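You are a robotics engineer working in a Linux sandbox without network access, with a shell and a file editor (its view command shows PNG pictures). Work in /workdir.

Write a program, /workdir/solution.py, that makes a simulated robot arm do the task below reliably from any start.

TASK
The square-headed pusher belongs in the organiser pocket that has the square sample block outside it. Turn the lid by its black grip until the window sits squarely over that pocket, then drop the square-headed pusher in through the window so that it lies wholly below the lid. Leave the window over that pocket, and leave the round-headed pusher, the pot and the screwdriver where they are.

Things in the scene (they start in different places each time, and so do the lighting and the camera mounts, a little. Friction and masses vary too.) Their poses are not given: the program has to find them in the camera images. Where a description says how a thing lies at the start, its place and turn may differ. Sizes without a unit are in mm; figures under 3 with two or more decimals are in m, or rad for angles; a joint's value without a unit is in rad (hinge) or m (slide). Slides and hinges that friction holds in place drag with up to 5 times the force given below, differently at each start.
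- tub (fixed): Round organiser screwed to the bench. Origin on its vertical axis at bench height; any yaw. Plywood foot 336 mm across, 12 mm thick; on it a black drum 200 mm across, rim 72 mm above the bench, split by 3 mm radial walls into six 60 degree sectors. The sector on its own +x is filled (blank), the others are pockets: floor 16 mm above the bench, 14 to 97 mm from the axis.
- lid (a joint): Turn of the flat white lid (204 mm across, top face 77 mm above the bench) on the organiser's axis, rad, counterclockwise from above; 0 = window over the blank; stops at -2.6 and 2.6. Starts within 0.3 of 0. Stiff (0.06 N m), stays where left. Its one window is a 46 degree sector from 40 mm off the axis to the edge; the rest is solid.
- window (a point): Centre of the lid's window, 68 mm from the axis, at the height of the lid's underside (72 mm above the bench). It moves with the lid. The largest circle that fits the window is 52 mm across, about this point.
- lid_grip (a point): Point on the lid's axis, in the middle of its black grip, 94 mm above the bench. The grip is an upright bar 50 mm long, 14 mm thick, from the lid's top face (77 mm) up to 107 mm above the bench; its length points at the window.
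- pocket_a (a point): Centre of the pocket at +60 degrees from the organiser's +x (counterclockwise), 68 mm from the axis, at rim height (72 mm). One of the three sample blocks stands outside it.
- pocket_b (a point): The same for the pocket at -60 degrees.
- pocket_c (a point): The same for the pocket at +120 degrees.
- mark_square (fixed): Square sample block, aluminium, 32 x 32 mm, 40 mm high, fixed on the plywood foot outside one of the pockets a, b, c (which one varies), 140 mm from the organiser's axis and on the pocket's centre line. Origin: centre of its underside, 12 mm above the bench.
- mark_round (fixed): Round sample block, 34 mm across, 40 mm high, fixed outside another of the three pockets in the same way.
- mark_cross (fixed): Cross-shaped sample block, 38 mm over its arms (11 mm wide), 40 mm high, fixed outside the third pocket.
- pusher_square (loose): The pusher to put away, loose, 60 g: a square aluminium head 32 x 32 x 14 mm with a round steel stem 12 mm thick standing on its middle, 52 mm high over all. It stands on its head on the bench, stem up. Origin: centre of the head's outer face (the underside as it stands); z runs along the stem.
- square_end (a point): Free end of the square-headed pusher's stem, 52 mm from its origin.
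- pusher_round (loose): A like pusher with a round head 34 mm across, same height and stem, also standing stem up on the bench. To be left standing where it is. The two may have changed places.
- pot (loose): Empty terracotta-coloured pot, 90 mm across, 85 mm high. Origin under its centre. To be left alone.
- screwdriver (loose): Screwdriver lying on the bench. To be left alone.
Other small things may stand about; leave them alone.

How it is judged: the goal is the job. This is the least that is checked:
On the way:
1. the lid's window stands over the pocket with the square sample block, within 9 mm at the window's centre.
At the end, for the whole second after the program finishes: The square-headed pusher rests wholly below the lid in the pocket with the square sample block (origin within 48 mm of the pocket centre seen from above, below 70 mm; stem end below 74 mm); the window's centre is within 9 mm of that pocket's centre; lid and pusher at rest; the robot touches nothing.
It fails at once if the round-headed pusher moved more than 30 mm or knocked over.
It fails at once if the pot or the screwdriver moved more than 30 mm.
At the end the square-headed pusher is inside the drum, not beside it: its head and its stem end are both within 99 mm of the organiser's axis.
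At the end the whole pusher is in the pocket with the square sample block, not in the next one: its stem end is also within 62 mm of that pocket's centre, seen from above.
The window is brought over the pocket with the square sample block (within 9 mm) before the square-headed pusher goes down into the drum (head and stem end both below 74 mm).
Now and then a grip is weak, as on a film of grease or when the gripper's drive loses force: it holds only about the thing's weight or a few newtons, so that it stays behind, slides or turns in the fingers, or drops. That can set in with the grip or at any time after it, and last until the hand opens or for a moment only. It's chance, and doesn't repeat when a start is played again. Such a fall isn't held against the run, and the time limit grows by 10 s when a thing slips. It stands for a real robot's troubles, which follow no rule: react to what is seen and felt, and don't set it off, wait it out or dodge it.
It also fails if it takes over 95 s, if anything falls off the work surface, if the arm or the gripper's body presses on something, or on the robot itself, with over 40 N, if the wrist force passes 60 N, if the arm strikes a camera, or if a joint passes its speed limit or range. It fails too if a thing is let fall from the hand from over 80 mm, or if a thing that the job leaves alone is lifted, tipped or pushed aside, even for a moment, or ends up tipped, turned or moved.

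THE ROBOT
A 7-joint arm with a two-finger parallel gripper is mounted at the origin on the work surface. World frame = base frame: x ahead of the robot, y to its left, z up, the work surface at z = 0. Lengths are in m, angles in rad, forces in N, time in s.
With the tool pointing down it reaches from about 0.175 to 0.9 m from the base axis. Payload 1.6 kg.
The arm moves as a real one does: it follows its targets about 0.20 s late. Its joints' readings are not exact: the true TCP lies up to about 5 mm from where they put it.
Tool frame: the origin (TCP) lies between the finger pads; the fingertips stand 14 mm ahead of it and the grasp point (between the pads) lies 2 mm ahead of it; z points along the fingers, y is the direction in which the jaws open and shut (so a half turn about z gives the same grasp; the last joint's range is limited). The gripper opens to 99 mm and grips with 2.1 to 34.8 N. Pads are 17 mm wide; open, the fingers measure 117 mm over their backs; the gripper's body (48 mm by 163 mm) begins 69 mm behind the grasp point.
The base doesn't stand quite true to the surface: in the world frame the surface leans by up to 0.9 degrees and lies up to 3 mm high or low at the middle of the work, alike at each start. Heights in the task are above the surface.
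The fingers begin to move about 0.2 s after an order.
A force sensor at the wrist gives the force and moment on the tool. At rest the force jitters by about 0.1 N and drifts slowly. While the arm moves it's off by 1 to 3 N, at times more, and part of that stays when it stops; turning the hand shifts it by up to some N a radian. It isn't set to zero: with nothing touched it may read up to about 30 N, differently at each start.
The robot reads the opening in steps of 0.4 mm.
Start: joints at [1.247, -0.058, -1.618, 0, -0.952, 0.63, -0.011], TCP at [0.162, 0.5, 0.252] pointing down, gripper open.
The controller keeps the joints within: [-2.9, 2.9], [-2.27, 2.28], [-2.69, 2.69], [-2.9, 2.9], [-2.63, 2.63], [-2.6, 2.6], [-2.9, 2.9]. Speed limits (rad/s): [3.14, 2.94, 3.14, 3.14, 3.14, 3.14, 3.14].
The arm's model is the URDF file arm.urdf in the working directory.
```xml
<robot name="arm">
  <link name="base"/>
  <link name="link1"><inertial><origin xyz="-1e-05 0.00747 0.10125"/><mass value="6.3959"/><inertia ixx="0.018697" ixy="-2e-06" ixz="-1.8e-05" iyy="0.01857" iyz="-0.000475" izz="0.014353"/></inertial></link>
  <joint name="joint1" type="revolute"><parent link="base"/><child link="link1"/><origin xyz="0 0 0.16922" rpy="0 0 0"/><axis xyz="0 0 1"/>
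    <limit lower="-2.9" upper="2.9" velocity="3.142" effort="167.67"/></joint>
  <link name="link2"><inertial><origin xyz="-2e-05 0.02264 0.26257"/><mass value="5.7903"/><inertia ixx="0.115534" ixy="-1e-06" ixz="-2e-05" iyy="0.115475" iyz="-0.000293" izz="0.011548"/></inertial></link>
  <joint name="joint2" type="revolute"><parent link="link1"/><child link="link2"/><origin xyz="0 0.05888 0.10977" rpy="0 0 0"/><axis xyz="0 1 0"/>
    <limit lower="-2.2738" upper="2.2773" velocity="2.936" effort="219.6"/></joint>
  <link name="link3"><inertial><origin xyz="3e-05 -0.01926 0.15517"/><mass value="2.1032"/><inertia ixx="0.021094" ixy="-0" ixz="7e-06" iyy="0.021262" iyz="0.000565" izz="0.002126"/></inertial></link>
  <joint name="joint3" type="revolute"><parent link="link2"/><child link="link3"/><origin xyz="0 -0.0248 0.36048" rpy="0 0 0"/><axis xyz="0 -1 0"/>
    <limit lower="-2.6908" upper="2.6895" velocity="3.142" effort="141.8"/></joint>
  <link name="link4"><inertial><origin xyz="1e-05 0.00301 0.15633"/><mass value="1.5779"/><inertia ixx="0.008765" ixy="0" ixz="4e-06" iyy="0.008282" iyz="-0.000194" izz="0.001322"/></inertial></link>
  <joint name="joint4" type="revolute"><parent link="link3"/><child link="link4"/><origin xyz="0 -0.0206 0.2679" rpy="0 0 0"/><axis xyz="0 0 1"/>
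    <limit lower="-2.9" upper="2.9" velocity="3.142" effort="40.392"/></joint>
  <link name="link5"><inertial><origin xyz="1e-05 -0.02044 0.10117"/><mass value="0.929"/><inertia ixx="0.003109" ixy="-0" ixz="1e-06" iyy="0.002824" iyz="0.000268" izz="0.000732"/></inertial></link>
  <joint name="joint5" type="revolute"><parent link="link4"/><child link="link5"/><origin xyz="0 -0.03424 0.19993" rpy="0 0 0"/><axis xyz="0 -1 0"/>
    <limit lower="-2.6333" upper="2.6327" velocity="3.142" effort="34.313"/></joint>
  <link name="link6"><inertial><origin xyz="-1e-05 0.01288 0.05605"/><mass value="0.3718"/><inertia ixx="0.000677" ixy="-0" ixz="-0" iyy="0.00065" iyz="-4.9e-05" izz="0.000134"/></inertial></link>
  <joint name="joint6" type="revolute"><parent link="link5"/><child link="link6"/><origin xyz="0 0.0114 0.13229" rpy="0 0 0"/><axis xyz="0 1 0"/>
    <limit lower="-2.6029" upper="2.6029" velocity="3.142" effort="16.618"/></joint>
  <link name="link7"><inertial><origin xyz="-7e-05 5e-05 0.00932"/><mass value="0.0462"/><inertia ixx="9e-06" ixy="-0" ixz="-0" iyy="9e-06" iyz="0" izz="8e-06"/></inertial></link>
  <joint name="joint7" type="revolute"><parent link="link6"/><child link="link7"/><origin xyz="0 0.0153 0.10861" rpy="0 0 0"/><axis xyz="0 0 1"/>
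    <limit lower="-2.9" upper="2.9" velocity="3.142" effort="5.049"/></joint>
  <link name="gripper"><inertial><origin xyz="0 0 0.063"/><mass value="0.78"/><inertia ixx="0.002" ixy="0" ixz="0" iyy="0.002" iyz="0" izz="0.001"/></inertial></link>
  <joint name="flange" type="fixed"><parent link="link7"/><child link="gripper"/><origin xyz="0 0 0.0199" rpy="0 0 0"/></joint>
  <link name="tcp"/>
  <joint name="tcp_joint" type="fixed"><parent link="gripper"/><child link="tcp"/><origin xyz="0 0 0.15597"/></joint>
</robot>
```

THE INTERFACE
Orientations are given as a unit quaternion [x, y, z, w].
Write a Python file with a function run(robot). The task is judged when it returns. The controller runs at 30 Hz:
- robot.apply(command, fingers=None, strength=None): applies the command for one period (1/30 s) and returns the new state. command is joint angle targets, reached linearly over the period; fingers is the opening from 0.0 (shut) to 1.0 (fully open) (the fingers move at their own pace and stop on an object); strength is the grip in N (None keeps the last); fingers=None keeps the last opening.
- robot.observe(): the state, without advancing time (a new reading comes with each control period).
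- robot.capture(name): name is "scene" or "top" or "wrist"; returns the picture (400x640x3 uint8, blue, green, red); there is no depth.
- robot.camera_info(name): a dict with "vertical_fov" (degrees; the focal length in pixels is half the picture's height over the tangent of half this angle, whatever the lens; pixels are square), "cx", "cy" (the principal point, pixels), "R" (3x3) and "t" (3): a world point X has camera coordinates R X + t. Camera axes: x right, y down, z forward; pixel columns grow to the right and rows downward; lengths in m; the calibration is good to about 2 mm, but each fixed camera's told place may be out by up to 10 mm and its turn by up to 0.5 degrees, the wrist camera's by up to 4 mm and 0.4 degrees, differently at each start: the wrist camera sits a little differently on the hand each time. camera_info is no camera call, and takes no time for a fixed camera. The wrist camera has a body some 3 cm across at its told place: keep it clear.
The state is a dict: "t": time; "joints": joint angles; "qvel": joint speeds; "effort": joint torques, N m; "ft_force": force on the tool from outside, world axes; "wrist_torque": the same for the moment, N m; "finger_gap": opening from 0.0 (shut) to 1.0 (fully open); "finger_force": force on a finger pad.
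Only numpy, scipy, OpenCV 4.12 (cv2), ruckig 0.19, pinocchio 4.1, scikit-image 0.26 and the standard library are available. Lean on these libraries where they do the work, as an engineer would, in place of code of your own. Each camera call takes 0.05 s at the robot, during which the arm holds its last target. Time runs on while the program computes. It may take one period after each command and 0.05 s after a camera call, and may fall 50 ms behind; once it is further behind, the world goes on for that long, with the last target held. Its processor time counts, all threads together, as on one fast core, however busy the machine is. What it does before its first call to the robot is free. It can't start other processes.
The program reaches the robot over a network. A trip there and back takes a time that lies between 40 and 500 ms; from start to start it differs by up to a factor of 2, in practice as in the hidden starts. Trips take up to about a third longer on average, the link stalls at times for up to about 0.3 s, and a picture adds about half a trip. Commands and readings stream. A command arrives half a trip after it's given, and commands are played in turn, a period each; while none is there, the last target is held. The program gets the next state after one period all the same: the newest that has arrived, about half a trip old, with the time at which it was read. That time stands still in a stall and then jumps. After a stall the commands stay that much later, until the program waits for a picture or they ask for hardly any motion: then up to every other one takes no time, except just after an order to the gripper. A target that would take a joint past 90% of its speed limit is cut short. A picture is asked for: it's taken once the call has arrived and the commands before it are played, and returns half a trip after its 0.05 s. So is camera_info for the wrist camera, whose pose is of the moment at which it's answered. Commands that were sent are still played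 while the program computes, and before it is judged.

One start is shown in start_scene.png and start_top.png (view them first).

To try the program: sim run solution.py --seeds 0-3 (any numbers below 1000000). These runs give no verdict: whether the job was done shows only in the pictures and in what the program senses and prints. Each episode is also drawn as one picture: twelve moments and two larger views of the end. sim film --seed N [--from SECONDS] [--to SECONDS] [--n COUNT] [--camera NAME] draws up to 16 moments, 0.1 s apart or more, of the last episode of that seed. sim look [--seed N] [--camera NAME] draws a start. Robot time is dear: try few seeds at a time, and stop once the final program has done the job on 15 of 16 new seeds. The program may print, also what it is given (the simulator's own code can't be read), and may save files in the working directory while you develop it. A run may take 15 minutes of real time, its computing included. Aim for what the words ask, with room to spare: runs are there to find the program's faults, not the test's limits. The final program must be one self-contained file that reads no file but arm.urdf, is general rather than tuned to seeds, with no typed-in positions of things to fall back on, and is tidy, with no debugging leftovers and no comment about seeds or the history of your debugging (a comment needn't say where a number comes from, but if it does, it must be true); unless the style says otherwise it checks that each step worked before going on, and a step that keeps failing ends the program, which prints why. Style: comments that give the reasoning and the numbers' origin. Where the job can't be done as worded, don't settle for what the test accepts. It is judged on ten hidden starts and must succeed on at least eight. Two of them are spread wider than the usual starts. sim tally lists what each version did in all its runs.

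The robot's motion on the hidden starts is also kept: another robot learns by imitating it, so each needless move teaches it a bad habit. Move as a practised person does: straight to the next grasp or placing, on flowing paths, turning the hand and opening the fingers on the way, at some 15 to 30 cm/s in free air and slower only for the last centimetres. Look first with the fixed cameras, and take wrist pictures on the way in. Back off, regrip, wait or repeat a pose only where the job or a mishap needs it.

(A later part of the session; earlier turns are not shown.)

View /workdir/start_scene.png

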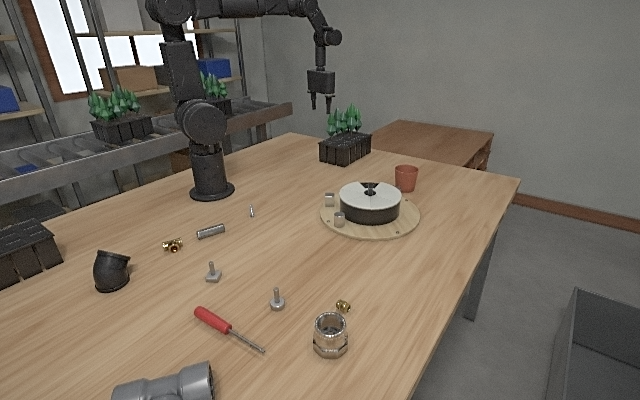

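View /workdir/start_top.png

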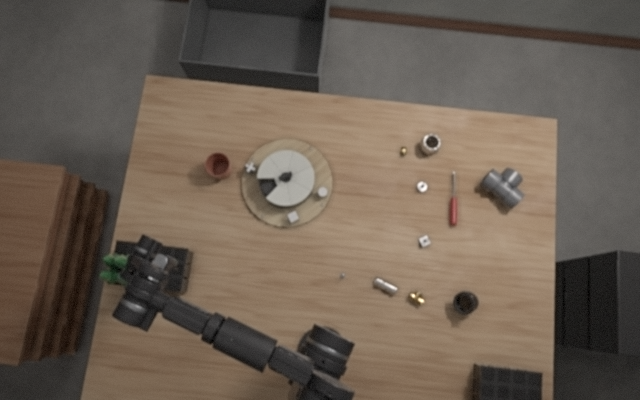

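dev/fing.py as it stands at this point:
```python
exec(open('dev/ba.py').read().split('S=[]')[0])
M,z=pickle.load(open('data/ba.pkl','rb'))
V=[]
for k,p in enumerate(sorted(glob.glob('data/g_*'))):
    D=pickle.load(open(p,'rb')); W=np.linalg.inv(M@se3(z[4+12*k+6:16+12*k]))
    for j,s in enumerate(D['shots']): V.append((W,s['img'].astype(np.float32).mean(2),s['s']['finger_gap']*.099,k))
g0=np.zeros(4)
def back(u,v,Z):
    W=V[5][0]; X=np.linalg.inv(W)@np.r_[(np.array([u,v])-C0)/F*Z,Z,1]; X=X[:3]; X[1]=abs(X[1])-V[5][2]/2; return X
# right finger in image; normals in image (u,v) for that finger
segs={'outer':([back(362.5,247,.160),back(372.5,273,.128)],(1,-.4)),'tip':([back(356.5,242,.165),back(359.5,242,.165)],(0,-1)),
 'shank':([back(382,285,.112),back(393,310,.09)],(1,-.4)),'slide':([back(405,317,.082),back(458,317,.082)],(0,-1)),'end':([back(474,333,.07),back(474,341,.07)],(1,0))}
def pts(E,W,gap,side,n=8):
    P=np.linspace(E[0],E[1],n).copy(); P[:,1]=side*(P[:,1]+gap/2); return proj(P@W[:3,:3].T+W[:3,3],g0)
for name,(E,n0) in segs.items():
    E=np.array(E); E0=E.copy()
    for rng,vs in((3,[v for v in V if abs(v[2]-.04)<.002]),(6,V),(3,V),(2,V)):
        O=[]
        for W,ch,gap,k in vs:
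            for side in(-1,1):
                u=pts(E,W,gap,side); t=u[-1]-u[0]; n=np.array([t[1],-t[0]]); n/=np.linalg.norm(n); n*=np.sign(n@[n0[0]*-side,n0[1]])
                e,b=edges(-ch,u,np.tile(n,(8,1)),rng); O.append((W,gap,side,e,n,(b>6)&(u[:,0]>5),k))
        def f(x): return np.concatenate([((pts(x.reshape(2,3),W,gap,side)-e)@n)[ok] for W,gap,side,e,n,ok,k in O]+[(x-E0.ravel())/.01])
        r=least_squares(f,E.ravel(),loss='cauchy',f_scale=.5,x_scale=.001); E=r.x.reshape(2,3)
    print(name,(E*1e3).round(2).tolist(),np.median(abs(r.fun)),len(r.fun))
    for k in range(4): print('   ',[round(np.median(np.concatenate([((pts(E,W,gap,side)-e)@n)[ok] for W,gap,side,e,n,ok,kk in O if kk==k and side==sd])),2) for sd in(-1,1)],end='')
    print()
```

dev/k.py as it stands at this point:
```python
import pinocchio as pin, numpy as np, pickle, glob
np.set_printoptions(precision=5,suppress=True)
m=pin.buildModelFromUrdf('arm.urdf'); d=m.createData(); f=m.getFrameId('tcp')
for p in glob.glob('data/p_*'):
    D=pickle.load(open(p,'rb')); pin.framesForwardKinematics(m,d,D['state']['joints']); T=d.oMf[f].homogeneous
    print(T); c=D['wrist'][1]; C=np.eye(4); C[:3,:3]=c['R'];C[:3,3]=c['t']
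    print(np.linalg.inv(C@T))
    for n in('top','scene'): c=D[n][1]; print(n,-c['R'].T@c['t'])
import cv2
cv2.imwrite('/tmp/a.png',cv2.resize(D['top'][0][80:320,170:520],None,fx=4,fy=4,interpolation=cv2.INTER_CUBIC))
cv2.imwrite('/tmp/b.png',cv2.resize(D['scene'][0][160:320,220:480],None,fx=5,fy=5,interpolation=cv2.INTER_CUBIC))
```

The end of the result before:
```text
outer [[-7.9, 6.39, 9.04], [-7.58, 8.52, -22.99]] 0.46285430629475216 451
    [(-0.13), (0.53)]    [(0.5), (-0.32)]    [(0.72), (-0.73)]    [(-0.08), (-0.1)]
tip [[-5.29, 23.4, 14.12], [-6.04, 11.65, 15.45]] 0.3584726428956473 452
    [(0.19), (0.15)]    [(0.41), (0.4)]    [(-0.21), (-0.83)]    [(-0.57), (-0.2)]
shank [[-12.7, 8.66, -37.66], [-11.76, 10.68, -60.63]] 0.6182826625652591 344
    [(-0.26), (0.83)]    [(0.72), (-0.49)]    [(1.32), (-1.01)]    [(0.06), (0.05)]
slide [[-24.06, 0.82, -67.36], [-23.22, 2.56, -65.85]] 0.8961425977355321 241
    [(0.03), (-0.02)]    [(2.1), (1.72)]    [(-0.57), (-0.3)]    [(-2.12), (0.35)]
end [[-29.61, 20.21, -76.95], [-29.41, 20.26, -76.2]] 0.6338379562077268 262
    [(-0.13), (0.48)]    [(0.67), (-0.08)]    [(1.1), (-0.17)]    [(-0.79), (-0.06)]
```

```bash
cd /workdir; python3 - <<'E'
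s=open('dev/fing.py').read()
s=s.replace("[(x-E0.ravel())/.01])","[(x-E0.ravel())/.01]+([(x[[0,2]]-x[[3,5]])/1e-5*.1,(x[[1,4]]-E0[:,1])/1e-5*.1,[(x[2]-E0[0,2])/.0002]] if name in('tip','slide') else []))").replace("r=least_squares(f,E.ravel(),loss='cauchy'","r=least_squares(f,E.ravel(),loss='soft_l1'")
s=s.replace("E=np.array(E); E0=E.copy()","E=np.array(E)\n    if name=='tip': E[:,2]=.014;E[:,0]=-.0075;E[:,1]=[.0033,.005]\n    E0=E.copy(); print('init',E0*1e3)")
open('dev/fing.py','w').write(s)
E
python3 dev/fing.py | sed 's/np.float64//g'
```

```text
init [[ -6.18    7.282   9.136]
 [-10.201   7.09  -23.121]]
outer [[-7.98, 6.15, 10.12], [-7.31, 8.96, -24.32]] 0.46425249818130726 435
    [(-0.08), (0.51)]    [(0.53), (-0.37)]    [(0.63), (-0.69)]    [(-0.09), (-0.07)]
init [[-7.5  3.3 14. ]
 [-7.5  5.  14. ]]
tip [[-7.33, 3.3, 14.05], [-7.48, 5.0, 14.08]] 0.5940845936170072 457
    [(0.5), (0.71)]    [(0.22), (0.38)]    [(-0.83), (-0.97)]    [(-0.73), (0.0)]
init [[-14.591   7.891 -38.513]
 [-20.182   6.683 -59.81 ]]
shank [[-12.57, 8.62, -37.81], [-12.33, 10.62, -60.72]] 0.6823295489133117 357
    [(-0.28), (0.75)]    [(0.68), (-0.52)]    [(1.17), (-1.02)]    [(0.01), (0.03)]
init [[-23.649   8.06  -67.113]
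 [-23.637  22.771 -67.145]]
slide [[-7.48, 8.06, -47.62], [-7.57, 22.77, -47.2]] 1.3137420103806792 420
    [(0.33), (1.03)]    [(0.56), (1.63)]    [(-1.22), (-1.71)]    [(-1.67), (0.07)]
init [[-28.276  20.99  -78.267]
 [-26.465  20.988 -78.828]]
end [[-23.41, 19.84, -77.35], [-24.59, 19.39, -78.15]] 1.0278222730973943 75
    [(-0.36), (-0.56)]    [(0.98), (0.96)]    [(0.64), (-0.36)]    [(-0.15), (-0.65)]
```

```bash
cd /workdir; cat > solution.py <<'E'
"""Turn the organiser's lid to the pocket marked by the square block and put the square pusher in.

The top camera gives a first idea of where things are, good to a centimetre or two.  Whatever is
gripped is then measured on the way in with the wrist camera, by fitting the outlines given in the
task to the picture.  The wrist camera's mount is corrected from the fingers it sees, so these
measurements are relative to the real hand and the arm's own few millimetres of error drop out.

Lengths are in m, angles in rad.  A hand pose is (x, y, z, yaw, lean): yaw is the heading of the
tool's x axis, lean tips the hand's body towards that heading, and at lean 0 the tool points down.
"""
import itertools

import cv2
import numpy as np
import pinocchio as pin
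from scipy.ndimage import gaussian_filter1d, map_coordinates
from scipy.optimize import least_squares

cv2.setNumThreads(1)  # all threads' time is charged, so more of them gain nothing

# ---- Sizes from the task description; heights are above the bench ----
LID_RADIUS, LID_TOP, GRIP_TOP, GRIP_THICKNESS = 0.102, 0.077, 0.107, 0.014
WINDOW_HALF_ANGLE, WINDOW_INNER = np.radians(23), 0.040
FOOT_RADIUS, FOOT_TOP, POCKET_FLOOR = 0.168, 0.012, 0.016
BLOCK_RADIUS, BLOCK_TOP = 0.140, 0.052
POCKET_ANGLES = np.radians([60, -60, 120])
HEAD_WIDTH, HEAD_HEIGHT, STEM_WIDTH, PUSHER_HEIGHT = 0.032, 0.014, 0.012, 0.052
FULL_OPENING, FINGERTIP = 0.099, 0.014
DT = 1 / 30

# ---- Choices ----
FAST, SLOW = 0.28, 0.07       # m/s in free air and over the last centimetres
SWING, TURN = 1.7, 1.1        # rad/s of the hand in free air and with the lid
WRIST_RANGE = 2.8             # joint 7 stops at 2.9
LID_VIEW_HEIGHT = 0.22        # from here the lid hides none of the blocks
LID_GRASP_HEIGHT = 0.099      # fingertips 8 mm above the lid, pads on the upper 20 mm of the grip
CLEAR_HEIGHT = 0.14           # fingertips 19 mm above the grip, the tallest thing on the way
STEM_GRASP_HEIGHT = 0.038     # fingertips 10 mm above the head; in the pocket the hand's body
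                              # then stays some 15 mm above the lid's grip
DROP_RADIUS = 0.0725          # a head squared to the window has 7 mm of room all round here
LID_FORCE = 32.0              # the lid drags with up to 0.3 N m, which takes 18 N on 17 mm pads
STEM_FORCE = 12.0             # ample for 60 g, yet the stem slides before a bump does harm
LID_TOLERANCE = np.radians(2.5)  # 3 mm at the window's centre, a third of what is allowed
ATTEMPTS = 4


class Failure(Exception):
    """A step that cannot be completed; the message says why."""


def wrap(angle, period=2 * np.pi):
    return (angle + period / 2) % period - period / 2


def heading(angle):
    """Horizontal unit vector(s) at the given angle(s)."""
    return np.stack([np.cos(angle), np.sin(angle), np.zeros_like(angle)], -1)


def transform(T, points):
    return points @ T[:3, :3].T + T[:3, 3]


def rigid(shift, turn):
    return pin.SE3(pin.exp3(np.asarray(turn, float)), np.asarray(shift, float)).homogeneous


def box(xs, ys, zs):
    return np.array(list(itertools.product(xs, ys, zs)))


# ======================================== Kinematics ========================================

MODEL = pin.buildModelFromUrdf("arm.urdf")
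DATA = MODEL.createData()
TCP = MODEL.getFrameId("tcp")
# Joint 6 is parallel to joint 5 and is left at its start value.  That makes the solution unique,
# so a turn of the hand moves joint 7 alone and the other joints' errors cannot shift the TCP.
MOVING = [0, 1, 2, 3, 4, 6]


def forward(q):
    pin.framesForwardKinematics(MODEL, DATA, np.asarray(q))
    return DATA.oMf[TCP].homogeneous


def tool_frame(pose):
    T = np.eye(4)
    T[:3, :3] = pin.rpy.rpyToMatrix(np.pi, pose[4], pose[3])
    T[:3, 3] = pose[:3]
    return T


def inverse(pose, q):
    """Joint angles near q that put the hand at the pose (Newton steps)."""
    goal, q = tool_frame(pose), q.copy()
    for _ in range(30):
        T = forward(q)
        error = np.r_[goal[:3, 3] - T[:3, 3], pin.log3(goal[:3, :3] @ T[:3, :3].T)]
        if np.abs(error).max() < 1e-5:
            if np.all(np.abs(q) < MODEL.upperPositionLimit - 0.02):
                return q
            break
        J = pin.computeFrameJacobian(MODEL, DATA, q, TCP, pin.LOCAL_WORLD_ALIGNED)[:, MOVING]
        q[MOVING] += np.linalg.solve(J.T @ J + 1e-6 * np.eye(6), J.T @ error)
    raise Failure(f"the arm cannot reach {np.round(pose, 3)}")


def wrist_angle(place, yaw):
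    """Joint 7 for an upright hand at this place and yaw (to 0.01: the arm is all but planar)."""
    return np.arctan2(place[1], place[0]) - np.pi - yaw


def pose_at(place, z, yaw, lean=0.0):
    return np.array([place[0], place[1], z, yaw, lean])


# ========================================== Motion ==========================================

class Arm:
    """Flowing Cartesian moves and gripper orders over the delayed link."""

    def __init__(self, robot):
        self.robot = robot
        self.state = robot.observe()
        self.q = np.array(self.state["joints"])
        T = forward(self.q)
        self.pose = pose_at(T[:2, 3], T[2, 3], wrist_angle(T[:2, 3], 0.0) - self.q[6])
        self.pose[3] += wrap(np.arctan2(T[1, 0], T[0, 0]) - self.pose[3])

    @property
    def gap(self):
        return self.state["finger_gap"] * FULL_OPENING

    @property
    def force(self):
        """Wrist force in the tool frame, where the sensor's offset stays the same."""
        return forward(self.state["joints"])[:3, :3].T @ self.state["ft_force"]

    def tick(self, opening=None, strength=None):
        fingers = None if opening is None else opening / FULL_OPENING
        self.state = self.robot.apply(self.q, fingers=fingers, strength=strength)

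    def move(self, *legs, opening=None, turn_rate=SWING, stop_if=None):
        """Follow the legs, each (pose, speed), in one motion; False if stop_if cut it short.

        The straight legs are smoothed over half a second, which rounds the corners by about a
        centimetre and gives gentle starts and stops.
        """
        kernel = np.hanning(17)[1:-1]
        kernel /= kernel.sum()
        corners, times = [self.pose], [0.0]
        for pose, speed in legs:
            step = pose - corners[-1]
            times.append(times[-1] + max(np.linalg.norm(step[:3]) / speed,
                                         np.abs(step[3:]).max() / turn_rate, 1e-3))
            corners.append(pose)
        ticks = np.arange(DT, times[-1] + DT, DT)
        path = np.column_stack([np.interp(ticks, times, axis) for axis in np.transpose(corners)])
        recent = np.tile(self.pose, (len(kernel), 1))
        completed, i, end = True, 0, len(path)
        while i < end + len(kernel) - 1:
            if completed and stop_if and stop_if():
                completed, end = False, min(max(i, 1), end)
            recent = np.vstack([recent[1:], path[min(i, end - 1)]])
            self.pose = kernel @ recent
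            self.q = inverse(self.pose, self.q)
            self.tick(opening if i == 0 else None)
            i += 1
        return completed

    def settle(self):
        """Hold until the readings show the arm all but there.  They are half a trip old, and
        whatever is ordered next takes another half, so by then it has arrived."""
        goal = forward(self.q)[:3, 3]
        for _ in range(45):
            q = self.state["joints"]
            if np.linalg.norm(forward(q)[:3, 3] - goal) < 0.004 and abs(q[6] - self.q[6]) < 0.02:
                return
            self.tick()

    def close(self, strength):
        """Shut the fingers and return the gap at which they stop."""
        start = self.gap
        self.tick(0.0, strength)
        since, last = self.state["t"], self.gap
        for _ in range(90):
            self.tick()
            if abs(self.gap - last) > 0.0006:
                since, last = self.state["t"], self.gap
            elif self.gap < start - 0.002 and self.state["t"] - since > 0.1:
                break
        return self.gap

    def open(self, opening, enough):
        """Open the fingers, and return as soon as the gap has reached `enough`."""
        self.tick(opening)
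        for _ in range(90):
            if self.gap >= enough:
                return
            self.tick()
        raise Failure("the fingers do not open")


# ========================================== Cameras ==========================================

class View:
    """A picture with its calibration.  `hidden` marks pixels that show the robot's own hand."""

    def __init__(self, image, info, world_to_camera=None):
        self.image = image.astype(np.float32)
        self.focal = image.shape[0] / 2 / np.tan(np.radians(info["vertical_fov"]) / 2)
        self.centre = np.array([info["cx"], info["cy"]])
        self.T = told_pose(info) if world_to_camera is None else world_to_camera
        self.hidden = np.zeros(image.shape[:2], np.uint8)
        # Blue parts the white lid both from wood and from the black drum.
        self.blue = np.ascontiguousarray(self.image[..., 0])
        # Blue less the share of red that wood has is zero on wood, lit or shaded, and high on
        # the neutral grey of upward-facing metal.  (Upright metal faces mirror the wood.)
        blue, _, red = self.image[::4, ::4].reshape(-1, 3).T
        wood = (red > 60) & (red > 1.25 * blue)
        share = np.median(blue[wood] / red[wood]) if wood.any() else 0.6
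        self.metal = self.blue - np.float32(share) * self.image[..., 2]

    @property
    def position(self):
        return np.linalg.inv(self.T)[:3, 3]

    def project(self, points, T=None):
        local = transform(self.T if T is None else T, points)
        return local[..., :2] / local[..., 2:] * self.focal + self.centre

    def sample(self, channel, points, outside=0):
        """The channel's values at a 2D array of world points."""
        pixels = self.project(points).astype(np.float32)
        return cv2.remap(channel, pixels, None, cv2.INTER_LINEAR, borderValue=outside)

    def sees(self, points):
        return self.sample(self.hidden, points, outside=1) == 0

    def hide(self, pixels):
        """Mark the convex hull of the pixels, and 3 pixels round it, as hidden."""
        hull = cv2.convexHull(np.round(pixels).astype(np.int32))
        cv2.fillConvexPoly(self.hidden, hull, 1)
        cv2.polylines(self.hidden, [hull], True, 1, 7)


def told_pose(info):
    T = np.eye(4)
    T[:3, :3], T[:3, 3] = info["R"], info["t"]
    return T


def plane(xs, ys, z):
    return np.stack(np.broadcast_arrays(xs[:, None], ys[None, :], z), -1)


def find_edges(channel, pixels, normals, reach):
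    """Along each normal, the steepest fall of the channel within `reach` pixels.

    Returns the edge points and the slope there in grey levels per pixel.
    """
    offsets = np.arange(-reach - 1.5, reach + 1.6, 0.5)
    probes = pixels[:, None] + offsets[:, None] * normals[:, None]
    values = map_coordinates(channel, [probes[..., 1], probes[..., 0]], order=1, mode="nearest")
    fall = -2 * gaussian_filter1d(values, 1.5, axis=1, order=1)
    best = fall[:, 2:-2].argmax(1) + 2
    before, peak, after = (fall[np.arange(len(best)), best + k] for k in (-1, 0, 1))
    vertex = np.clip((before - after) / np.minimum(before - 2 * peak + after, -1e-6), -1, 1)
    return pixels + (offsets[best] + 0.25 * vertex)[:, None] * normals, peak


def fit_outline(channel, outline, guess, spread, reaches, hidden=None, min_slope=4.0):
    """Fit a model's outline to the edges in a picture.

    outline(x) gives, for parameters x, the outline's pixels and for each a second pixel a little
    further along it, such that the channel is high on the left of that step in the picture.
    `spread` is how far x may be expected to lie from the guess.  Returns x and, per outline point,
    whether it was in view and whether an edge was found on it.
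    """
    guess, spread = np.asarray(guess, float), np.asarray(spread, float)
    scaled = np.zeros(len(guess))
    height, width = channel.shape
    for reach in reaches:
        pixels, ahead = outline(guess + scaled * spread)
        step = ahead - pixels
        normals = step[:, ::-1] * [-1, 1] / np.linalg.norm(step, axis=1, keepdims=True)
        visible = np.all((pixels > 3) & (pixels < [width - 4, height - 4]), axis=1)
        if hidden is not None:
            visible &= map_coordinates(hidden, pixels.T[::-1], order=0) == 0
        edges, slope = find_edges(channel, pixels, normals, reach)
        used = visible & (slope > min_slope)

        def misfit(s):
            return ((outline(guess + s * spread)[0] - edges) * normals).sum(1)

        def residuals(s):
            # Stray edges count less and less (Cauchy loss); the prior stays quadratic.
            r = misfit(s)[used] / (0.3 * reach)
            return np.r_[np.sign(r) * np.sqrt(np.log1p(r * r)), s]

        scaled = least_squares(residuals, scaled, method="lm", max_nfev=60, ftol=1e-3).x
    return guess + scaled * spread, visible, used & (np.abs(misfit(scaled)) < 1.2)


def along(corners, count):
    """`count` points on each side of a polyline, clear of its corners, and each side's direction."""
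    corners = np.asarray(corners, float)
    sides = np.diff(corners, axis=0)
    points = corners[:-1, None] + np.linspace(0.1, 0.9, count)[:, None] * sides[:, None]
    directions = sides / np.linalg.norm(sides, axis=1, keepdims=True)
    return points.reshape(-1, 3), np.repeat(directions, count, axis=0)


def traced(view, T, points, directions):
    """A 3D outline as fit_outline wants it; counterclockwise from above has the inside high."""
    return view.project(points, T), view.project(points + 1e-4 * directions, T)


class WristCamera:
    """The wrist camera, with its mount corrected from the fingers it sees."""

    # Outline of the finger on the tool's +y side (mm, y from the pad's face): the front of its
    # slide, the backs of its shank and blade, and its tip.  Measured in wrist pictures whose
    # mount had been found by viewing the lid from several turns of the hand.
    FINGER_EDGES = 1e-3 * np.array([
        [[-23.9, 22.0, -67.2], [-23.9, 13.0, -67.2]],
        [[-12.0, 10.65, -60.7], [-12.6, 8.65, -37.7]],
        [[-7.5, 8.7, -23.5], [-7.9, 6.3, 9.5]],
        [[-7.4, 5.0, 14.05], [-7.4, 3.3, 14.05]]])
    # Boxes round blade, shank and slide, from the same pictures, for masking them.
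    FINGER_BOXES = 1e-3 * np.array([box((-8, 8), (0, 8), (14, -35)),
                                    box((-13, 13), (3, 11), (-33, -67)),
                                    box((-24, 0), (8, 26), (-67, -80))])
    BODY = 1e-3 * box((-15, 30), (-80, 80), (-67,))

    def __init__(self, arm):
        self.arm = arm
        self.info = arm.robot.camera_info("wrist")
        self.tool_to_camera = told_pose(self.info) @ forward(arm.robot.observe()["joints"])
        self.calibrated = False

    def look(self):
        arm = self.arm
        arm.settle()
        image = arm.robot.capture("wrist")
        arm.state = arm.robot.observe()
        view = View(image, self.info)
        if not self.calibrated:
            self.calibrate(view, arm.gap)
        view.T = self.tool_to_camera @ np.linalg.inv(forward(arm.state["joints"]))
        view.hide(view.project(self.BODY, self.tool_to_camera))
        for part, side in itertools.product(self.FINGER_BOXES, (1, -1)):
            corners = (part + [0, arm.gap / 2, 0]) * [1, side, 1]
            view.hide(view.project(corners, self.tool_to_camera))
        return view

    def calibrate(self, view, gap):
        edges = self.FINGER_EDGES + [0, gap / 2, 0]
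        sides = [along(edge, 8) for edge in [*edges[:, ::-1], *(edges * [1, -1, 1])]]
        points, directions = (np.vstack(part) for part in zip(*sides))

        def mount(x):
            return rigid(x[:3], x[3:]) @ self.tool_to_camera

        # The told mount is out by up to 4 mm and 0.4 degrees.
        x, _, found = fit_outline(-view.image.mean(2),
                                  lambda x: traced(view, mount(x), points, directions),
                                  np.zeros(6), [0.002] * 3 + [0.003] * 3, (12, 6, 3, 2))
        if found.mean() > 0.6:
            self.tool_to_camera, self.calibrated = mount(x), True


# ================================ Recognising flat shapes ================================

def outline_of(shape):
    """Corners of a top face, counterclockwise."""
    if shape == "round":
        return 0.017 * heading(np.linspace(0, 2 * np.pi, 33))
    quarter = {"square": [(16, -16)], "cross": [(19, -5.5), (19, 5.5), (5.5, 5.5)]}[shape]
    corners = [complex(*corner) * 1j ** k for k in range(5) for corner in quarter]
    return 1e-3 * np.array([(c.real, c.imag, 0) for c in corners[:4 * len(quarter) + 1]])


def make_templates(shape, blur):
    """(yaw, picture) of the shape for each turn worth trying, at 1 mm a pixel."""
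    templates = []
    for yaw in [0.0] if shape == "round" else np.radians(np.arange(0, 90, 7.5)):
        corners = transform(rigid([0, 0, 0], [0, 0, yaw]), outline_of(shape))
        fine = np.zeros((55 * 8, 55 * 8), np.float32)
        cv2.fillPoly(fine, [np.round(corners[:, 1::-1] * 8000 + 219.5).astype(np.int32)], 1)
        picture = cv2.resize(fine, (55, 55), interpolation=cv2.INTER_AREA)
        templates.append((yaw, cv2.GaussianBlur(picture, (0, 0), blur)))
    return templates


SHAPES = ("square", "round", "cross")
# Blur in mm: about a pixel of the camera in question.
WRIST_TEMPLATES = {shape: make_templates(shape, 1.0) for shape in SHAPES}
TOP_TEMPLATES = {shape: make_templates(shape, 3.5) for shape in SHAPES}


def match_shape(view, templates, near, reach):
    """Best fit of a metal top face within `reach` of a point: (correlation, centre, yaw)."""
    n = round(reach * 1000)
    steps = np.arange(-27 - n, 28 + n) * 1e-3
    points = plane(near[0] + steps, near[1] + steps, near[2])
    patch = np.maximum(view.sample(view.metal, points), 0) * view.sees(points)
    best = (-1.0, near, 0.0)
    for yaw, template in templates:
        _, score, _, (j, i) = cv2.minMaxLoc(cv2.matchTemplate(patch, template, cv2.TM_CCOEFF_NORMED))
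        if score > best[0]:
            best = (score, points[i + 27, j + 27], yaw)
    return best


# ======================================= The organiser =======================================

class Lid:
    """Centre of the lid's top face, heading of the window, and the lean of lid and bench."""

    def __init__(self, centre, angle, lean=(0.0, 0.0)):
        self.centre, self.angle, self.lean = np.array(centre), angle, np.array(lean)

    def bench_height(self, place):
        dx, dy = place[:2] - self.centre[:2]
        return self.centre[2] - LID_TOP + self.lean[0] * dy - self.lean[1] * dx

    def point(self, radius, angle, height):
        """World point at polar coordinates about the axis and a height above the bench."""
        place = self.centre + radius * heading(angle)
        return np.r_[place[:2], self.bench_height(place) + height]


def lid_outline():
    """The lid's rim and the two sides of its window, window towards +x."""
    angles = np.linspace(WINDOW_HALF_ANGLE + 0.05, 2 * np.pi - WINDOW_HALF_ANGLE - 0.05, 100)
    parts = [(LID_RADIUS * heading(angles), heading(angles + np.pi / 2))]
    for side, radii in ((1, (WINDOW_INNER, LID_RADIUS)), (-1, (LID_RADIUS, WINDOW_INNER))):
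        parts.append(along(np.outer(radii, heading(side * WINDOW_HALF_ANGLE)), 20))
    return [np.vstack(part) for part in zip(*parts)]


LID_POINTS, LID_DIRECTIONS = lid_outline()
ON_WINDOW = np.arange(len(LID_POINTS)) >= 100


def search_lid(view, xs, ys):
    """Centre of the best white disc of the lid's size on a grid of 3 mm."""
    points = plane(xs, ys, LID_TOP)
    picture = view.sample(view.image, points)
    white = picture[..., 0] - np.abs(picture[..., 2] - picture[..., 0])
    r = 0.003 * np.hypot(*np.mgrid[-42:43, -42:43])
    inside, outside = (r > 0.03) & (r < 0.1), (r > 0.106) & (r < 0.125)
    score = cv2.filter2D(white, -1, np.float32(inside / inside.sum() - outside / outside.sum()))
    if score.max() < 20:
        raise Failure("the organiser's white lid is not in the picture")
    return points[np.unravel_index(score.argmax(), score.shape)]


def search_window(view, centre):
    """Heading of the sector that best explains which parts of the lid in view are dark."""
    angles = np.radians(np.arange(360))
    points = centre + np.linspace(0.046, 0.09, 12)[:, None, None] * heading(angles)
    values, seen = view.sample(view.blue, points), view.sees(points)
    darkness = ((0.6 * np.median(values[seen]) - values) * seen).sum(0)
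    sector = np.abs(wrap(angles[:, None] - angles)) < WINDOW_HALF_ANGLE
    return angles[(sector @ darkness).argmax()]


def measure_lid(view, guess, spread):
    """Fit rim and window in a wrist picture.  `spread` is how far the centre may be out."""
    def outline(x):
        frame = rigid(x[:3], [x[4], x[5], 0]) @ rigid([0, 0, 0], [0, 0, x[3]])
        return traced(view, view.T @ frame, LID_POINTS, LID_DIRECTIONS)

    start = np.r_[guess.centre, search_window(view, guess.centre), guess.lean]
    x, visible, found = fit_outline(view.blue, outline, start,
                                    [spread] * 3 + [0.1] + [2 * spread] * 2,
                                    (8, 4, 2, 2), view.hidden)
    if found.sum() < max(0.6 * visible.sum(), 25) or found[ON_WINDOW].sum() < 6:
        return None
    return Lid(x[:3], x[3], x[4:])


def read_blocks(view, templates, lid):
    """Heading of the square block's pocket, and by how much that reading beats the next best."""
    # The lid starts within 0.3 of the blank, so the blocks' known pattern is sought near there.
    yaws = lid.angle + np.radians(np.arange(-28, 29))
    steps = np.linspace(-0.008, 0.008, 5)
    patch = plane(steps, steps, BLOCK_TOP - LID_TOP).reshape(-1, 3)
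    centres = lid.centre + BLOCK_RADIUS * heading(yaws[:, None] + POCKET_ANGLES)
    points = (centres[:, :, None] + patch).reshape(len(yaws), -1, 3)
    shine = np.sqrt(np.maximum(view.sample(view.metal, points), 0)) * view.sees(points)
    yaw = yaws[gaussian_filter1d(shine.mean(1), 2).argmax()]

    matches = [{shape: match_shape(view, templates[shape],
                                   lid.point(BLOCK_RADIUS, yaw + pocket, BLOCK_TOP), 0.008)
                for shape in SHAPES} for pocket in POCKET_ANGLES]
    # There is one block of each shape, so all three vote on where the square one is.
    votes = {order: sum(match[shape][0] for match, shape in zip(matches, order))
             for order in itertools.permutations(SHAPES)}
    order = max(votes, key=votes.get)
    square = order.index("square")
    rival = max(vote for other, vote in votes.items() if other[square] != "square")
    offsets = [match[shape][1] - lid.centre for match, shape in zip(matches, order)]
    errors = [wrap(np.arctan2(dy, dx) - yaw - pocket)
              for (dx, dy, _), pocket in zip(offsets, POCKET_ANGLES)]
    return yaw + np.median(errors) + POCKET_ANGLES[square], votes[order] - rival


# ======================================== The pusher ========================================

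def list_pushers(top, lid):
    """Places on the bench that look like a pusher from the top camera, the squarest first."""
    points = plane(np.arange(0.1, 0.9, 0.003), np.arange(-0.7, 0.7, 0.003), HEAD_HEIGHT)
    r = 0.003 * np.hypot(*np.mgrid[-11:12, -11:12])
    inside, outside = r < 0.016, (r > 0.024) & (r < 0.033)
    score = cv2.filter2D(top.sample(top.metal, points), -1,
                         np.float32(inside / inside.sum() - outside / outside.sum()))
    reach = np.linalg.norm(points[..., :2], axis=-1)
    score[(reach < 0.25) | (reach > 0.82)] = 0
    score[np.linalg.norm((points - lid.centre)[..., :2], axis=-1) < FOOT_RADIUS] = 0
    found = []
    for _ in range(10):
        place = points[np.unravel_index(score.argmax(), score.shape)]
        score[np.linalg.norm(points - place, axis=-1) < 0.035] = 0
        square, round_ = (match_shape(top, TOP_TEMPLATES[s], place, 0.005) for s in SHAPES[:2])
        found.append((max(square[0], round_[0]), square[0] - round_[0], square[1]))
    found.sort(key=lambda entry: -entry[0])
    found[:2] = sorted(found[:2], key=lambda entry: -entry[1])
    return [place for _, _, place in found[:4]]


HEAD_POINTS, HEAD_DIRECTIONS = along(outline_of("square"), 12)


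def measure_pusher(view, near, reach):
    """The square pusher standing within `reach` of `near`, a point at the height of its head's
    top: (origin, yaw), or None if no square head is there."""
    square, round_ = (match_shape(view, WRIST_TEMPLATES[s], near, reach) for s in SHAPES[:2])
    score, centre, yaw = square
    if score < 0.7 or score < round_[0]:
        return None
    half = STEM_WIDTH / 2
    view.hide(view.project(centre + box((-half, half), (-half, half),
                                        (0, PUSHER_HEIGHT - HEAD_HEIGHT))))

    def outline(x):
        return traced(view, view.T @ rigid(x[:3], [0, 0, x[3]]), HEAD_POINTS, HEAD_DIRECTIONS)

    # The head's size in the picture says little about its height, so that is held tightly.
    x, visible, found = fit_outline(view.metal, outline, np.r_[centre, yaw],
                                    [0.003, 0.003, 0.0007, 0.1], (3, 2), view.hidden, 2.0)
    if found.sum() < max(0.7 * visible.sum(), 18):
        return None
    return x[:3] - [0, 0, HEAD_HEIGHT], x[3]


# ========================================== The job ==========================================

class Job:
    def __init__(self, robot):
        self.robot = robot
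        self.arm = Arm(robot)
        self.camera = WristCamera(self.arm)
        top = View(robot.capture("top"), robot.camera_info("top"))
        centre = search_lid(top, np.arange(0.05, 1.0, 0.003), np.arange(-0.7, 0.7, 0.003))
        self.lid = Lid(centre, search_window(top, centre))
        self.pocket, _ = read_blocks(top, TOP_TEMPLATES, self.lid)
        self.candidates = list_pushers(top, self.lid)

    def grip_yaw(self):
        """Hand yaw along the lid's grip, nearest the present one, with room for the turn.

        The lid's travel (under 140 degrees) and a half turn together fit in joint 7's range, so
        there always is one.
        """
        now, lid = self.arm.pose[3], self.lid
        turn = wrap(self.pocket - lid.angle)
        yaws = now + wrap(lid.angle - now, np.pi) + np.pi * np.arange(-2, 3)
        fitting = [yaw for yaw in yaws
                   if max(abs(wrist_angle(lid.centre, yaw + t)) for t in (0, turn)) < WRIST_RANGE]
        if not fitting:
            raise Failure("the wrist has no room to turn the lid")
        return min(fitting, key=lambda yaw: abs(yaw - now))

    def survey(self):
        """From above the grip, measure the lid and read the blocks."""
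        arm, rough = self.arm, self.lid
        for attempt in range(ATTEMPTS):
            # A look that fails is repeated from higher up and with the hand turned, which
            # changes what the fingers hide and where the light glints.
            yaw = self.grip_yaw()
            yaw += 0.4 * attempt * np.sign(wrist_angle(rough.centre, yaw))
            arm.move((pose_at(rough.centre, LID_VIEW_HEIGHT + 0.02 * attempt, yaw), FAST),
                     opening=0.04)
            view = self.camera.look()
            steps = np.arange(-0.165, 0.165, 0.003)
            centre = search_lid(view, rough.centre[0] + steps, rough.centre[1] + steps)
            lid = measure_lid(view, Lid(centre, rough.angle), 0.004)
            if lid is None or not self.camera.calibrated:
                continue
            pocket, margin = read_blocks(view, WRIST_TEMPLATES, lid)
            if margin > 0.04:
                self.lid, self.pocket = lid, pocket
                # The top camera is out by much the same at the pushers as at the lid.
                self.candidates = [place + lid.centre - rough.centre for place in self.candidates]
                return
        raise Failure("the wrist camera cannot make out the lid and the square block")

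    def turn_lid(self):
        arm = self.arm
        for _ in range(ATTEMPTS):
            lid, yaw = self.lid, self.grip_yaw()
            bench = lid.bench_height(lid.centre)
            grasp = pose_at(lid.centre, bench + LID_GRASP_HEIGHT, yaw)
            if arm.pose[2] > bench + CLEAR_HEIGHT:
                arm.move((pose_at(lid.centre, bench + GRIP_TOP + FINGERTIP + 0.015, yaw), FAST),
                         (grasp, SLOW))
            else:
                arm.move((grasp, SLOW))
            held = abs(arm.close(LID_FORCE) - GRIP_THICKNESS) < 0.003
            if held:
                # A grip that turns in the fingers prises them apart; one held off its axis pushes
                # the wrist sideways.
                rest = arm.force
                goal = grasp + [0, 0, 0, wrap(self.pocket - lid.angle), 0]
                held = arm.move((goal, SLOW), turn_rate=TURN,
                                stop_if=lambda: arm.gap > GRIP_THICKNESS + 0.008
                                or np.linalg.norm(arm.force - rest) > 30)
                arm.settle()
            # The window is checked from where the hand is, between the opened fingers.  After a
            # slip they open wider than the grip is long, so that the hand can turn round it.
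            opening = 0.045 if held and arm.gap < GRIP_THICKNESS + 0.003 else 0.07
            arm.open(opening, opening - 0.005)
            self.check_lid()
            if abs(wrap(self.pocket - self.lid.angle)) < LID_TOLERANCE:
                return
            print(f"window {np.degrees(wrap(self.pocket - self.lid.angle)):.0f} degrees off; "
                  "gripping the lid again")
            arm.open(0.07, 0.06)
        raise Failure("the lid does not come round to the square block's pocket")

    def check_lid(self):
        """Measure the lid again, rising for a fuller view if the hand hides too much of it."""
        arm = self.arm
        lid = measure_lid(self.camera.look(), self.lid, 0.001)
        if lid is None:
            arm.move((pose_at(arm.pose, LID_VIEW_HEIGHT, arm.pose[3]), FAST))
            lid = measure_lid(self.camera.look(), self.lid, 0.002)
        if lid is None:
            raise Failure("the wrist camera cannot make out the lid's window")
        self.lid = lid

    def find_pusher(self):
        """Go over the likeliest place and measure the square pusher there; else try the next."""
        arm, lid = self.arm, self.lid
        for place in self.candidates:
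            bench = lid.bench_height(place)
            # The stem is round, so any yaw grips it: keep the one the hand has, as far as that
            # leaves joint 7 the eighth of a turn needed to square the head to the window.
            yaw = self.roomy_yaw(place)
            clear = lid.bench_height(lid.centre) + CLEAR_HEIGHT
            arm.move((pose_at(arm.pose, max(arm.pose[2], clear + 0.005), arm.pose[3]), FAST),
                     (pose_at(place, bench + CLEAR_HEIGHT - 0.02, yaw), FAST), opening=0.034)
            found = measure_pusher(self.camera.look(), np.r_[place[:2], bench + HEAD_HEIGHT], 0.02)
            if found:
                return found
        raise Failure("the square-headed pusher is not to be seen")

    def roomy_yaw(self, place):
        yaw = self.arm.pose[3]
        for spot in (self.lid.point(DROP_RADIUS, self.pocket, 0), place):
            angle, room = wrist_angle(spot, yaw), WRIST_RANGE - np.pi / 4
            yaw += angle - np.clip(angle, -room, room)
        return yaw

    def put_away(self):
        arm, lid = self.arm, self.lid
        origin, head_yaw = self.find_pusher()
        yaw = arm.pose[3]
        arm.move((pose_at(origin, origin[2] + PUSHER_HEIGHT + FINGERTIP + 0.01, yaw), FAST),
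                 (pose_at(origin, origin[2] + STEM_GRASP_HEIGHT, yaw), SLOW))
        print("gap", arm.close(STEM_FORCE))
        drop = lid.point(DROP_RADIUS, lid.angle, POCKET_FLOOR)
        end_yaw = yaw + wrap(lid.angle - head_yaw, np.pi / 2)
        carry = lid.bench_height(drop) + GRIP_TOP + 0.02 + STEM_GRASP_HEIGHT
        lost = lambda: arm.gap < STEM_WIDTH / 2
        ok = arm.move((pose_at(origin, carry - 0.03, yaw), FAST),
                      (pose_at(0.7 * origin + 0.3 * drop, carry, 0.7 * yaw + 0.3 * end_yaw), FAST),
                      (pose_at(drop, carry, end_yaw), FAST), stop_if=lost)
        view = self.camera.look()
        if not ok or lost():
            raise Failure("lost")
        arm.move((pose_at(drop, lid.bench_height(drop) + LID_TOP + STEM_GRASP_HEIGHT + 0.012, end_yaw), FAST),
                 (pose_at(drop, drop[2] + STEM_GRASP_HEIGHT + 0.003, end_yaw), SLOW))
        arm.settle()
        arm.open(0.022, 0.016)
        arm.move((pose_at(drop, carry, end_yaw), FAST))
        self.camera.look()


def run(robot):
    try:
        job = Job(robot)
        job.survey()
        job.turn_lid()
        job.put_away()
        print("done")
    except Failure as reason:
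        print(f"stopped: {reason}")
E
cat > dev/off.py <<'E'
import sys,pickle,glob,time; sys.path.insert(0,'.')
from solution import *
import solution as S
np.set_printoptions(precision=3,suppress=True,linewidth=200)
for p in sorted(glob.glob('data/p_*')):
    D=pickle.load(open(p,'rb')); t=time.process_time(); top=View(*D['top'])
    c=search_lid(top, np.arange(0.05, 1.0, 0.003), np.arange(-0.7, 0.7, 0.003)); lid=Lid(c,search_window(top,c))
    pk,m=read_blocks(top,TOP_TEMPLATES,lid); L=list_pushers(top,lid)
    print(p,c,round(np.degrees(lid.angle)),round(np.degrees(pk)%360),round(m,3),np.array(L)[:,:2].ravel(),round(time.process_time()-t,2))
class R:
    def camera_info(s,n): return s.s['info']
    def observe(s): return s.s['s2']
    def capture(s,n): return s.s['img']
M,z=pickle.load(open('data/ba.pkl','rb'))
for k,p in enumerate(sorted(glob.glob('data/g_*'))):
    D=pickle.load(open(p,'rb')); print(p,'BA',z[4+12*k:16+12*k]*np.r_[[1e3]*3,[57.3]*3,[1e3]*3,[57.3]*3])
    for j,s in enumerate(D['shots']):
        r=R(); r.s=s; a=Arm(r); a.settle=lambda:0; cam=WristCamera(a); T0=cam.tool_to_camera; t=time.process_time(); v=cam.look()
        E=T0@np.linalg.inv(cam.tool_to_camera); print('  ',cam.calibrated,E[:3,3]*1e3,pin.log3(E[:3,:3])*57.3,end=' ')
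        if j<5:
            st=np.arange(-.165,.165,.003); c=search_lid(v,D['lid'][0]+st,D['lid'][1]+st); lid=measure_lid(v,Lid(c,0),.004)
            if lid:
                pk,m=read_blocks(v,WRIST_TEMPLATES,lid); print(lid.centre*1e3,round(np.degrees(lid.angle),1),lid.lean*57.3,round(np.degrees(pk)%360,1),round(m,3),end=' '); L=lid
        else:
            for P in D['P'][:2]:
                f=measure_pusher(v,np.r_[P[:2],L.bench_height(P)+.014],.025); print(f and (f[0]*1e3,round(np.degrees(f[1]),1)),end=' ')
        print(round(time.process_time()-t,2))
        if k==0 and j==3: cv2.imwrite('/tmp/a.png',(s['img']*(1-.5*v.hidden[...,None])+v.hidden[...,None]*[0,0,100]).astype(np.uint8))
E
python3 dev/off.py | sed 's/np.float64//g'
```

```text
data/p_225796.pkl [0.554 0.098 0.077] 258 12 0.027 [ 0.438 -0.185  0.546 -0.259  0.257  0.592  0.096  0.663] 8.51
data/p_240598.pkl [0.449 0.188 0.077] 333 283 0.032 [ 0.548 -0.292  0.496 -0.231  0.234  0.589  0.173  0.602] 2.2
data/p_271170.pkl [0.491 0.08  0.077] 18 132 0.029 [ 0.553 -0.237  0.6   -0.297  0.248  0.583  0.278  0.655] 2.97
data/p_301316.pkl [0.557 0.101 0.077] 226 178 0.014 [ 0.54  -0.245  0.477 -0.255  0.242  0.601  0.273  0.665] 1.33
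data/p_301317.pkl [0.512 0.113 0.077] 219 265 0.039 [ 0.53  -0.237  0.402 -0.248  0.249  0.594  0.756 -0.316] 1.69
data/p_440530.pkl [0.5   0.218 0.077] 223 332 0.023 [ 0.337 -0.256  0.593 -0.274  0.235  0.592  0.18   0.593] 0.73
data/p_523924.pkl [0.599 0.059 0.077] 179 118 0.019 [ 0.581 -0.205  0.419 -0.221  0.259  0.603  0.291  0.676] 0.8
data/p_611478.pkl [0.545 0.176 0.077] 116 52 0.025 [ 0.485 -0.163  0.446 -0.219  0.248  0.584  0.188  0.58 ] 1.18
data/p_642151.pkl [0.596 0.074 0.077] 281 331 0.006 [ 0.655 -0.217  0.507 -0.229  0.254  0.603  0.285  0.677] 0.67
data/p_708294.pkl [0.557 0.026 0.077] 103 155 0.023 [ 0.428 -0.179  0.663 -0.165  0.266  0.598  0.299  0.669] 0.72
data/p_767002.pkl [0.542 0.188 0.077] 281 325 0.027 [ 0.471 -0.29   0.664 -0.191  0.252  0.598  0.284  0.668] 1.63
data/p_776523.pkl [0.548 0.152 0.077] 219 151 0.025 [ 0.561 -0.249  0.669 -0.177  0.264  0.592  0.105  0.669] 0.67
data/p_825827.pkl [0.632 0.185 0.077] 149 217 0.015 [ 0.521 -0.167  0.635 -0.142  0.245  0.611  0.278  0.682] 0.84
data/p_826896.pkl [0.518 0.209 0.077] 299 239 0.024 [ 0.555 -0.335  0.476 -0.301  0.253  0.589  0.097  0.664] 1.3
data/g_271170.pkl BA [492.033  92.578  80.743  17.667  -0.527  -0.173  -0.75    1.225   0.462   0.18    0.156   0.057]
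   True [-0.619  0.962  0.307] [0.188 0.128 0.363] [493.099  92.222  80.494] 17.8 [0.007 1.054] 132.5 0.075 0.27
   True [-0.913  0.731  0.466] [ 0.091  0.088 -0.07 ] [491.999  93.136  79.969] 17.7 [-0.601  0.252] 132.7 0.08 0.73
   True [-0.76   1.14   0.093] [0.259 0.125 0.167] [492.244  92.019  80.289] 17.8 [-0.401 -0.286] 74.5 0.012 0.24
   True [-0.771  1.009  0.466] [ 0.339  0.07  -0.009] [492.173  91.92   78.995] 18.1 [-0.836 -0.12 ] 72.8 0.0 0.25
   True [-0.556  1.184  0.317] [0.267 0.024 0.117] [492.351  92.961  80.277] 17.7 [-0.552 -0.167] 132.6 0.103 0.25
   True [-0.761  0.622  0.547] [0.059 0.176 0.325] (array([ 552.541, -224.302,    6.201]), (60.1)) None 0.14
   True [-0.79   1.054  0.127] [0.211 0.138 0.19 ] (array([ 553.294, -224.02 ,    6.028]), (59.3)) None 0.15
data/g_523924.pkl BA [589.58   62.314  81.145 180.455  -0.356  -0.291  -2.847  -1.17   -0.389   0.153   0.408   0.172]
   True [-2.05  -1.469 -0.578] [0.089 0.207 0.263] [589.006  61.561  80.68 ] 180.0 [ 0.129 -0.791] 118.5 0.115 0.24
   True [-2.018 -0.924 -1.27 ] [0.301 0.186 0.27 ] [590.202  62.575  81.108] 179.8 [-0.109 -0.302] 118.8 0.108 0.23
   True [-1.912 -1.117 -1.343] [0.242 0.147 0.228] [589.793  61.767  81.366] 180.0 [-0.449 -0.824] 119.0 0.065 0.23
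   True [-2.195 -1.125 -0.967] [0.264 0.199 0.041] [589.295  61.851  80.245] 180.3 [-0.404 -0.799] 119.3 0.073 0.27
   True [-1.93  -0.741 -0.782] [0.351 0.152 0.248] [589.854  62.472  80.862] 180.4 [-0.234 -0.271] 237.2 0.027 0.24
   True [-1.938 -1.041 -1.327] [0.255 0.161 0.266] (array([ 577.997, -202.112,    4.674]), (72.3)) None 0.13
   True [-2.041 -1.359 -0.702] [0.133 0.234 0.393] (array([ 577.773, -201.386,    4.418]), (72.6)) None 0.12
data/g_776523.pkl BA [532.039 150.131  78.501 218.327  -0.307  -0.442  -1.234  -1.986  -0.582   0.1    -0.027   0.014]
   True [-0.865 -1.637 -2.584] [0.135 0.037 0.023] [532.851 149.982  79.706] 218.1 [ 0.115 -0.189] 152.5 0.081 0.28
   True [-0.842 -1.618 -2.753] [ 0.15  -0.096 -0.204] [532.451 150.155  80.094] 218.6 [-0.133 -0.646] 152.2 0.064 0.24
   True [-0.77  -1.39  -3.014] [ 0.249 -0.071 -0.111] [531.748 149.061  80.091] 218.1 [-0.084 -0.799] 152.1 0.073 0.26
   True [-0.864 -1.638 -2.941] [0.184 0.043 0.099] [531.327 149.324  79.293] 218.0 [-0.151 -0.39 ] 152.2 0.039 0.26
   True [-0.657 -1.517 -2.57 ] [ 0.152 -0.201 -0.231] [532.137 150.298  80.399] 218.9 [-0.461 -0.504] 152.9 0.08 0.26
   True [-0.767 -1.927 -2.379] [ 0.026 -0.094 -0.129] (array([ 549.709, -247.574,    6.543]), (38.3)) None 0.13
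   True [-0.698 -1.496 -2.685] [ 0.17  -0.06   0.053] (array([ 549.311, -247.215,    6.291]), (38.6)) None 0.11
data/g_825827.pkl BA [636.494 171.758  79.862 147.686  -0.523  -0.317   1.88   -0.609  -0.237   0.169   0.14    0.033]
   True [ 2.174 -0.418 -1.202] [0.175 0.178 0.443] [636.8   171.32   79.845] 147.1 [-0.126 -0.952] 217.7 0.054 0.3
   True [ 2.26  -0.373 -1.506] [0.212 0.079 0.233] [636.618 171.536  80.55 ] 147.1 [ 0.029 -0.318] 217.6 0.094 0.26
   True [ 2.27  -0.556 -1.475] [0.101 0.084 0.27 ] [636.356 171.911  80.966] 147.5 [-0.687 -0.116] 217.6 0.078 0.24
   True [ 2.28  -0.348 -1.411] [0.215 0.077 0.255] [636.218 171.565  79.991] 147.5 [-0.534 -0.171] 217.3 0.041 0.25
   True [ 2.122 -0.179 -1.182] [0.235 0.088 0.18 ] [636.433 171.597  80.485] 147.4 [-0.154 -0.314] 218.0 0.083 0.25
   True [ 2.236 -0.383 -1.461] [0.198 0.096 0.253] (array([ 530.922, -185.466,    3.274]), (3.6)) None 0.14
   True [ 2.045 -0.332 -1.189] [0.204 0.189 0.34 ] (array([ 531.269, -184.049,    2.973]), (2.4)) None 0.13
```

```bash
cd /workdir; python3 - <<'E'
s=open('solution.py').read()
s=s.replace('''    """Centre of the lid's top face, heading of the window, and the lean of lid and bench."""

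    def __init__(self, centre, angle, lean=(0.0, 0.0)):
        self.centre, self.angle, self.lean = np.array(centre), angle, np.array(lean)

    def bench_height(self, place):
        dx, dy = place[:2] - self.centre[:2]
        return self.centre[2] - LID_TOP + self.lean[0] * dy - self.lean[1] * dx
''','''    """Centre of the lid's top face and heading of the window."""

    def __init__(self, centre, angle):
        self.centre, self.angle = np.array(centre), angle

    def bench_height(self, place):
        """Height of the bench at a place, carried over from the lid's measured height."""
        dx, dy = place[:2] - self.centre[:2]
        return self.centre[2] - LID_TOP + BENCH_LEAN[0] * dy - BENCH_LEAN[1] * dx
''')
s=s.replace('''DT = 1 / 30
''','''DT = 1 / 30
# The bench leans alike at each start.  Its turn about x and y, from wrist pictures of the lid:
BENCH_LEAN = np.radians([-0.43, -0.30, 0.0])
''')
s=s.replace("rigid(x[:3], [x[4], x[5], 0])","rigid(x[:3], BENCH_LEAN)").replace("guess.centre), guess.lean]","guess.centre)]").replace('''start,
                                    [spread] * 3 + [0.1] + [2 * spread] * 2,
''','''start, [spread] * 3 + [0.1],
''').replace("Lid(x[:3], x[3], x[4:])","Lid(x[:3], x[3])")
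open('solution.py','w').write(s)
E
cat > dev/wrap.py <<'E'

_run=run
def run(robot):
    import pickle, time, traceback
    class P:
        def __init__(s): s.log=[]; s.shots=[]; s.infos={}
        def apply(s,q,fingers=None,strength=None):
            st=robot.apply(q,fingers=fingers,strength=strength); s.log.append((np.array(q),fingers,strength,st)); return st
        def observe(s): return robot.observe()
        def capture(s,n):
            im=robot.capture(n); s.shots.append((n,im,robot.observe())); return im
        def camera_info(s,n):
            i=robot.camera_info(n); s.infos.setdefault(n,(i,robot.observe())); return i
    p=P(); jobs=[]
    oi=Job.__init__
    def init(s,r): jobs.append(s); oi(s,r)
    Job.__init__=init
    if 'HOOK' in globals(): HOOK(p)
    try: _run(p)
    except Exception: print(traceback.format_exc())
    j=jobs[0]; key=int(abs(p.infos['top'][0]['t'][0])*1e7)
    F=np.array([forward(l[3]['joints'])[:3,:3].T@l[3]['ft_force'] for l in p.log]); F-=F[0]
    print('key',key,'t',round(p.log[-1][3]['t'],1),'lid err',np.degrees(wrap(j.pocket-j.lid.angle)).round(2),'lid',j.lid.centre.round(4),'Fmax',abs(F).max(0).round(1),'pics',len(p.shots))
    pickle.dump(dict(log=p.log,shots=p.shots,infos=p.infos,lid=(j.lid.centre,j.lid.angle),pocket=j.pocket,mount=j.camera.tool_to_camera),open(f'/workdir/data/r_{key}.pkl','wb'))
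E
cat > dev/go.sh <<'E'
cd /workdir; cat solution.py $2 dev/wrap.py > dev/rec.py; sim run dev/rec.py --seeds $1
E
cat > dev/show.py <<'E'
import sys,pickle,cv2,numpy as np
sys.path.insert(0,'.')
ims=[]
for k in sys.argv[1:]:
    D=pickle.load(open(f'data/r_{k}.pkl','rb')); ims+=[s[1] for s in D['shots']]
while len(ims)%3: ims.append(ims[0]*0)
cv2.imwrite('/tmp/a.png',np.vstack([np.hstack(ims[i:i+3]) for i in range(0,len(ims),3)]))
E
cat > dev/log.py <<'E'
import sys,pickle,cv2,numpy as np
sys.path.insert(0,'.')
from solution import forward
np.set_printoptions(precision=1,suppress=True,linewidth=200)
D=pickle.load(open(f'data/r_{sys.argv[1]}.pkl','rb')); a,b,n=map(float,sys.argv[2:5]); F0=None
for i,(q,f,s,st) in enumerate(D['log']):
    T=forward(st['joints']); F=T[:3,:3].T@st['ft_force']; M=T[:3,:3].T@st['wrist_torque']
    if F0 is None: F0=F;M0=M
    if a<=st['t']<=b and (i%n==0 or f is not None): print(f"{st['t']:.2f}",forward(q)[:3,3]*1e3,T[:3,3]*1e3,f"q7 {q[6]:.3f} {st['joints'][6]:.3f} gap {st['finger_gap']*99:.1f} ff {st['finger_force']:.1f}",F-F0,f'Mz {(M-M0)[2]:.2f}',f if f is not None else '')
print([(s[0],round(s[2]['t'],2)) for s in D['shots']])
E
bash dev/go.sh 0-2
```

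```text
seed 0: ran (19.12 s, 3.5 s of it while the program computed)
  peaks (forces smoothed over 0.04 s; joint_speed as a share of its limit): {'wrist_N': 12.26, 'joint_speed': 0.35}
  printed:
    gap 0.011383202179176757
    stopped: lost
    key 523924 t 17.4 lid err -0.29 lid [0.59   0.0621 0.0813] Fmax [ 8.5 15.4  9.5] pics 5
seed 1: ran (22.12 s, 1.1 s of it while the program computed)
  peaks (forces smoothed over 0.04 s; joint_speed as a share of its limit): {'wrist_N': 9.03, 'joint_speed': 0.35}
  printed:
    gap 0.011383202179176757
    done
    key 825827 t 20.4 lid err 0.32 lid [0.6367 0.1714 0.0804] Fmax [5.2 6.3 6.2] pics 6
seed 2: ran (22.39 s, 0.97 s of it while the program computed)
  peaks (forces smoothed over 0.04 s; joint_speed as a share of its limit): {'wrist_N': 7.57, 'joint_speed': 0.35}
  printed:
    gap 0.011383202179176757
    done
    key 776523 t 20.6 lid err -0.52 lid [0.5325 0.1502 0.0801] Fmax [3.2 9.1 7.1] pics 6
seed 0 drawn, picture: /workdir/pics/film_21_0.png
seed 1 drawn, picture: /workdir/pics/film_21_1.png
seed 2 drawn, picture: /workdir/pics/film_21_2.png
3 run
```

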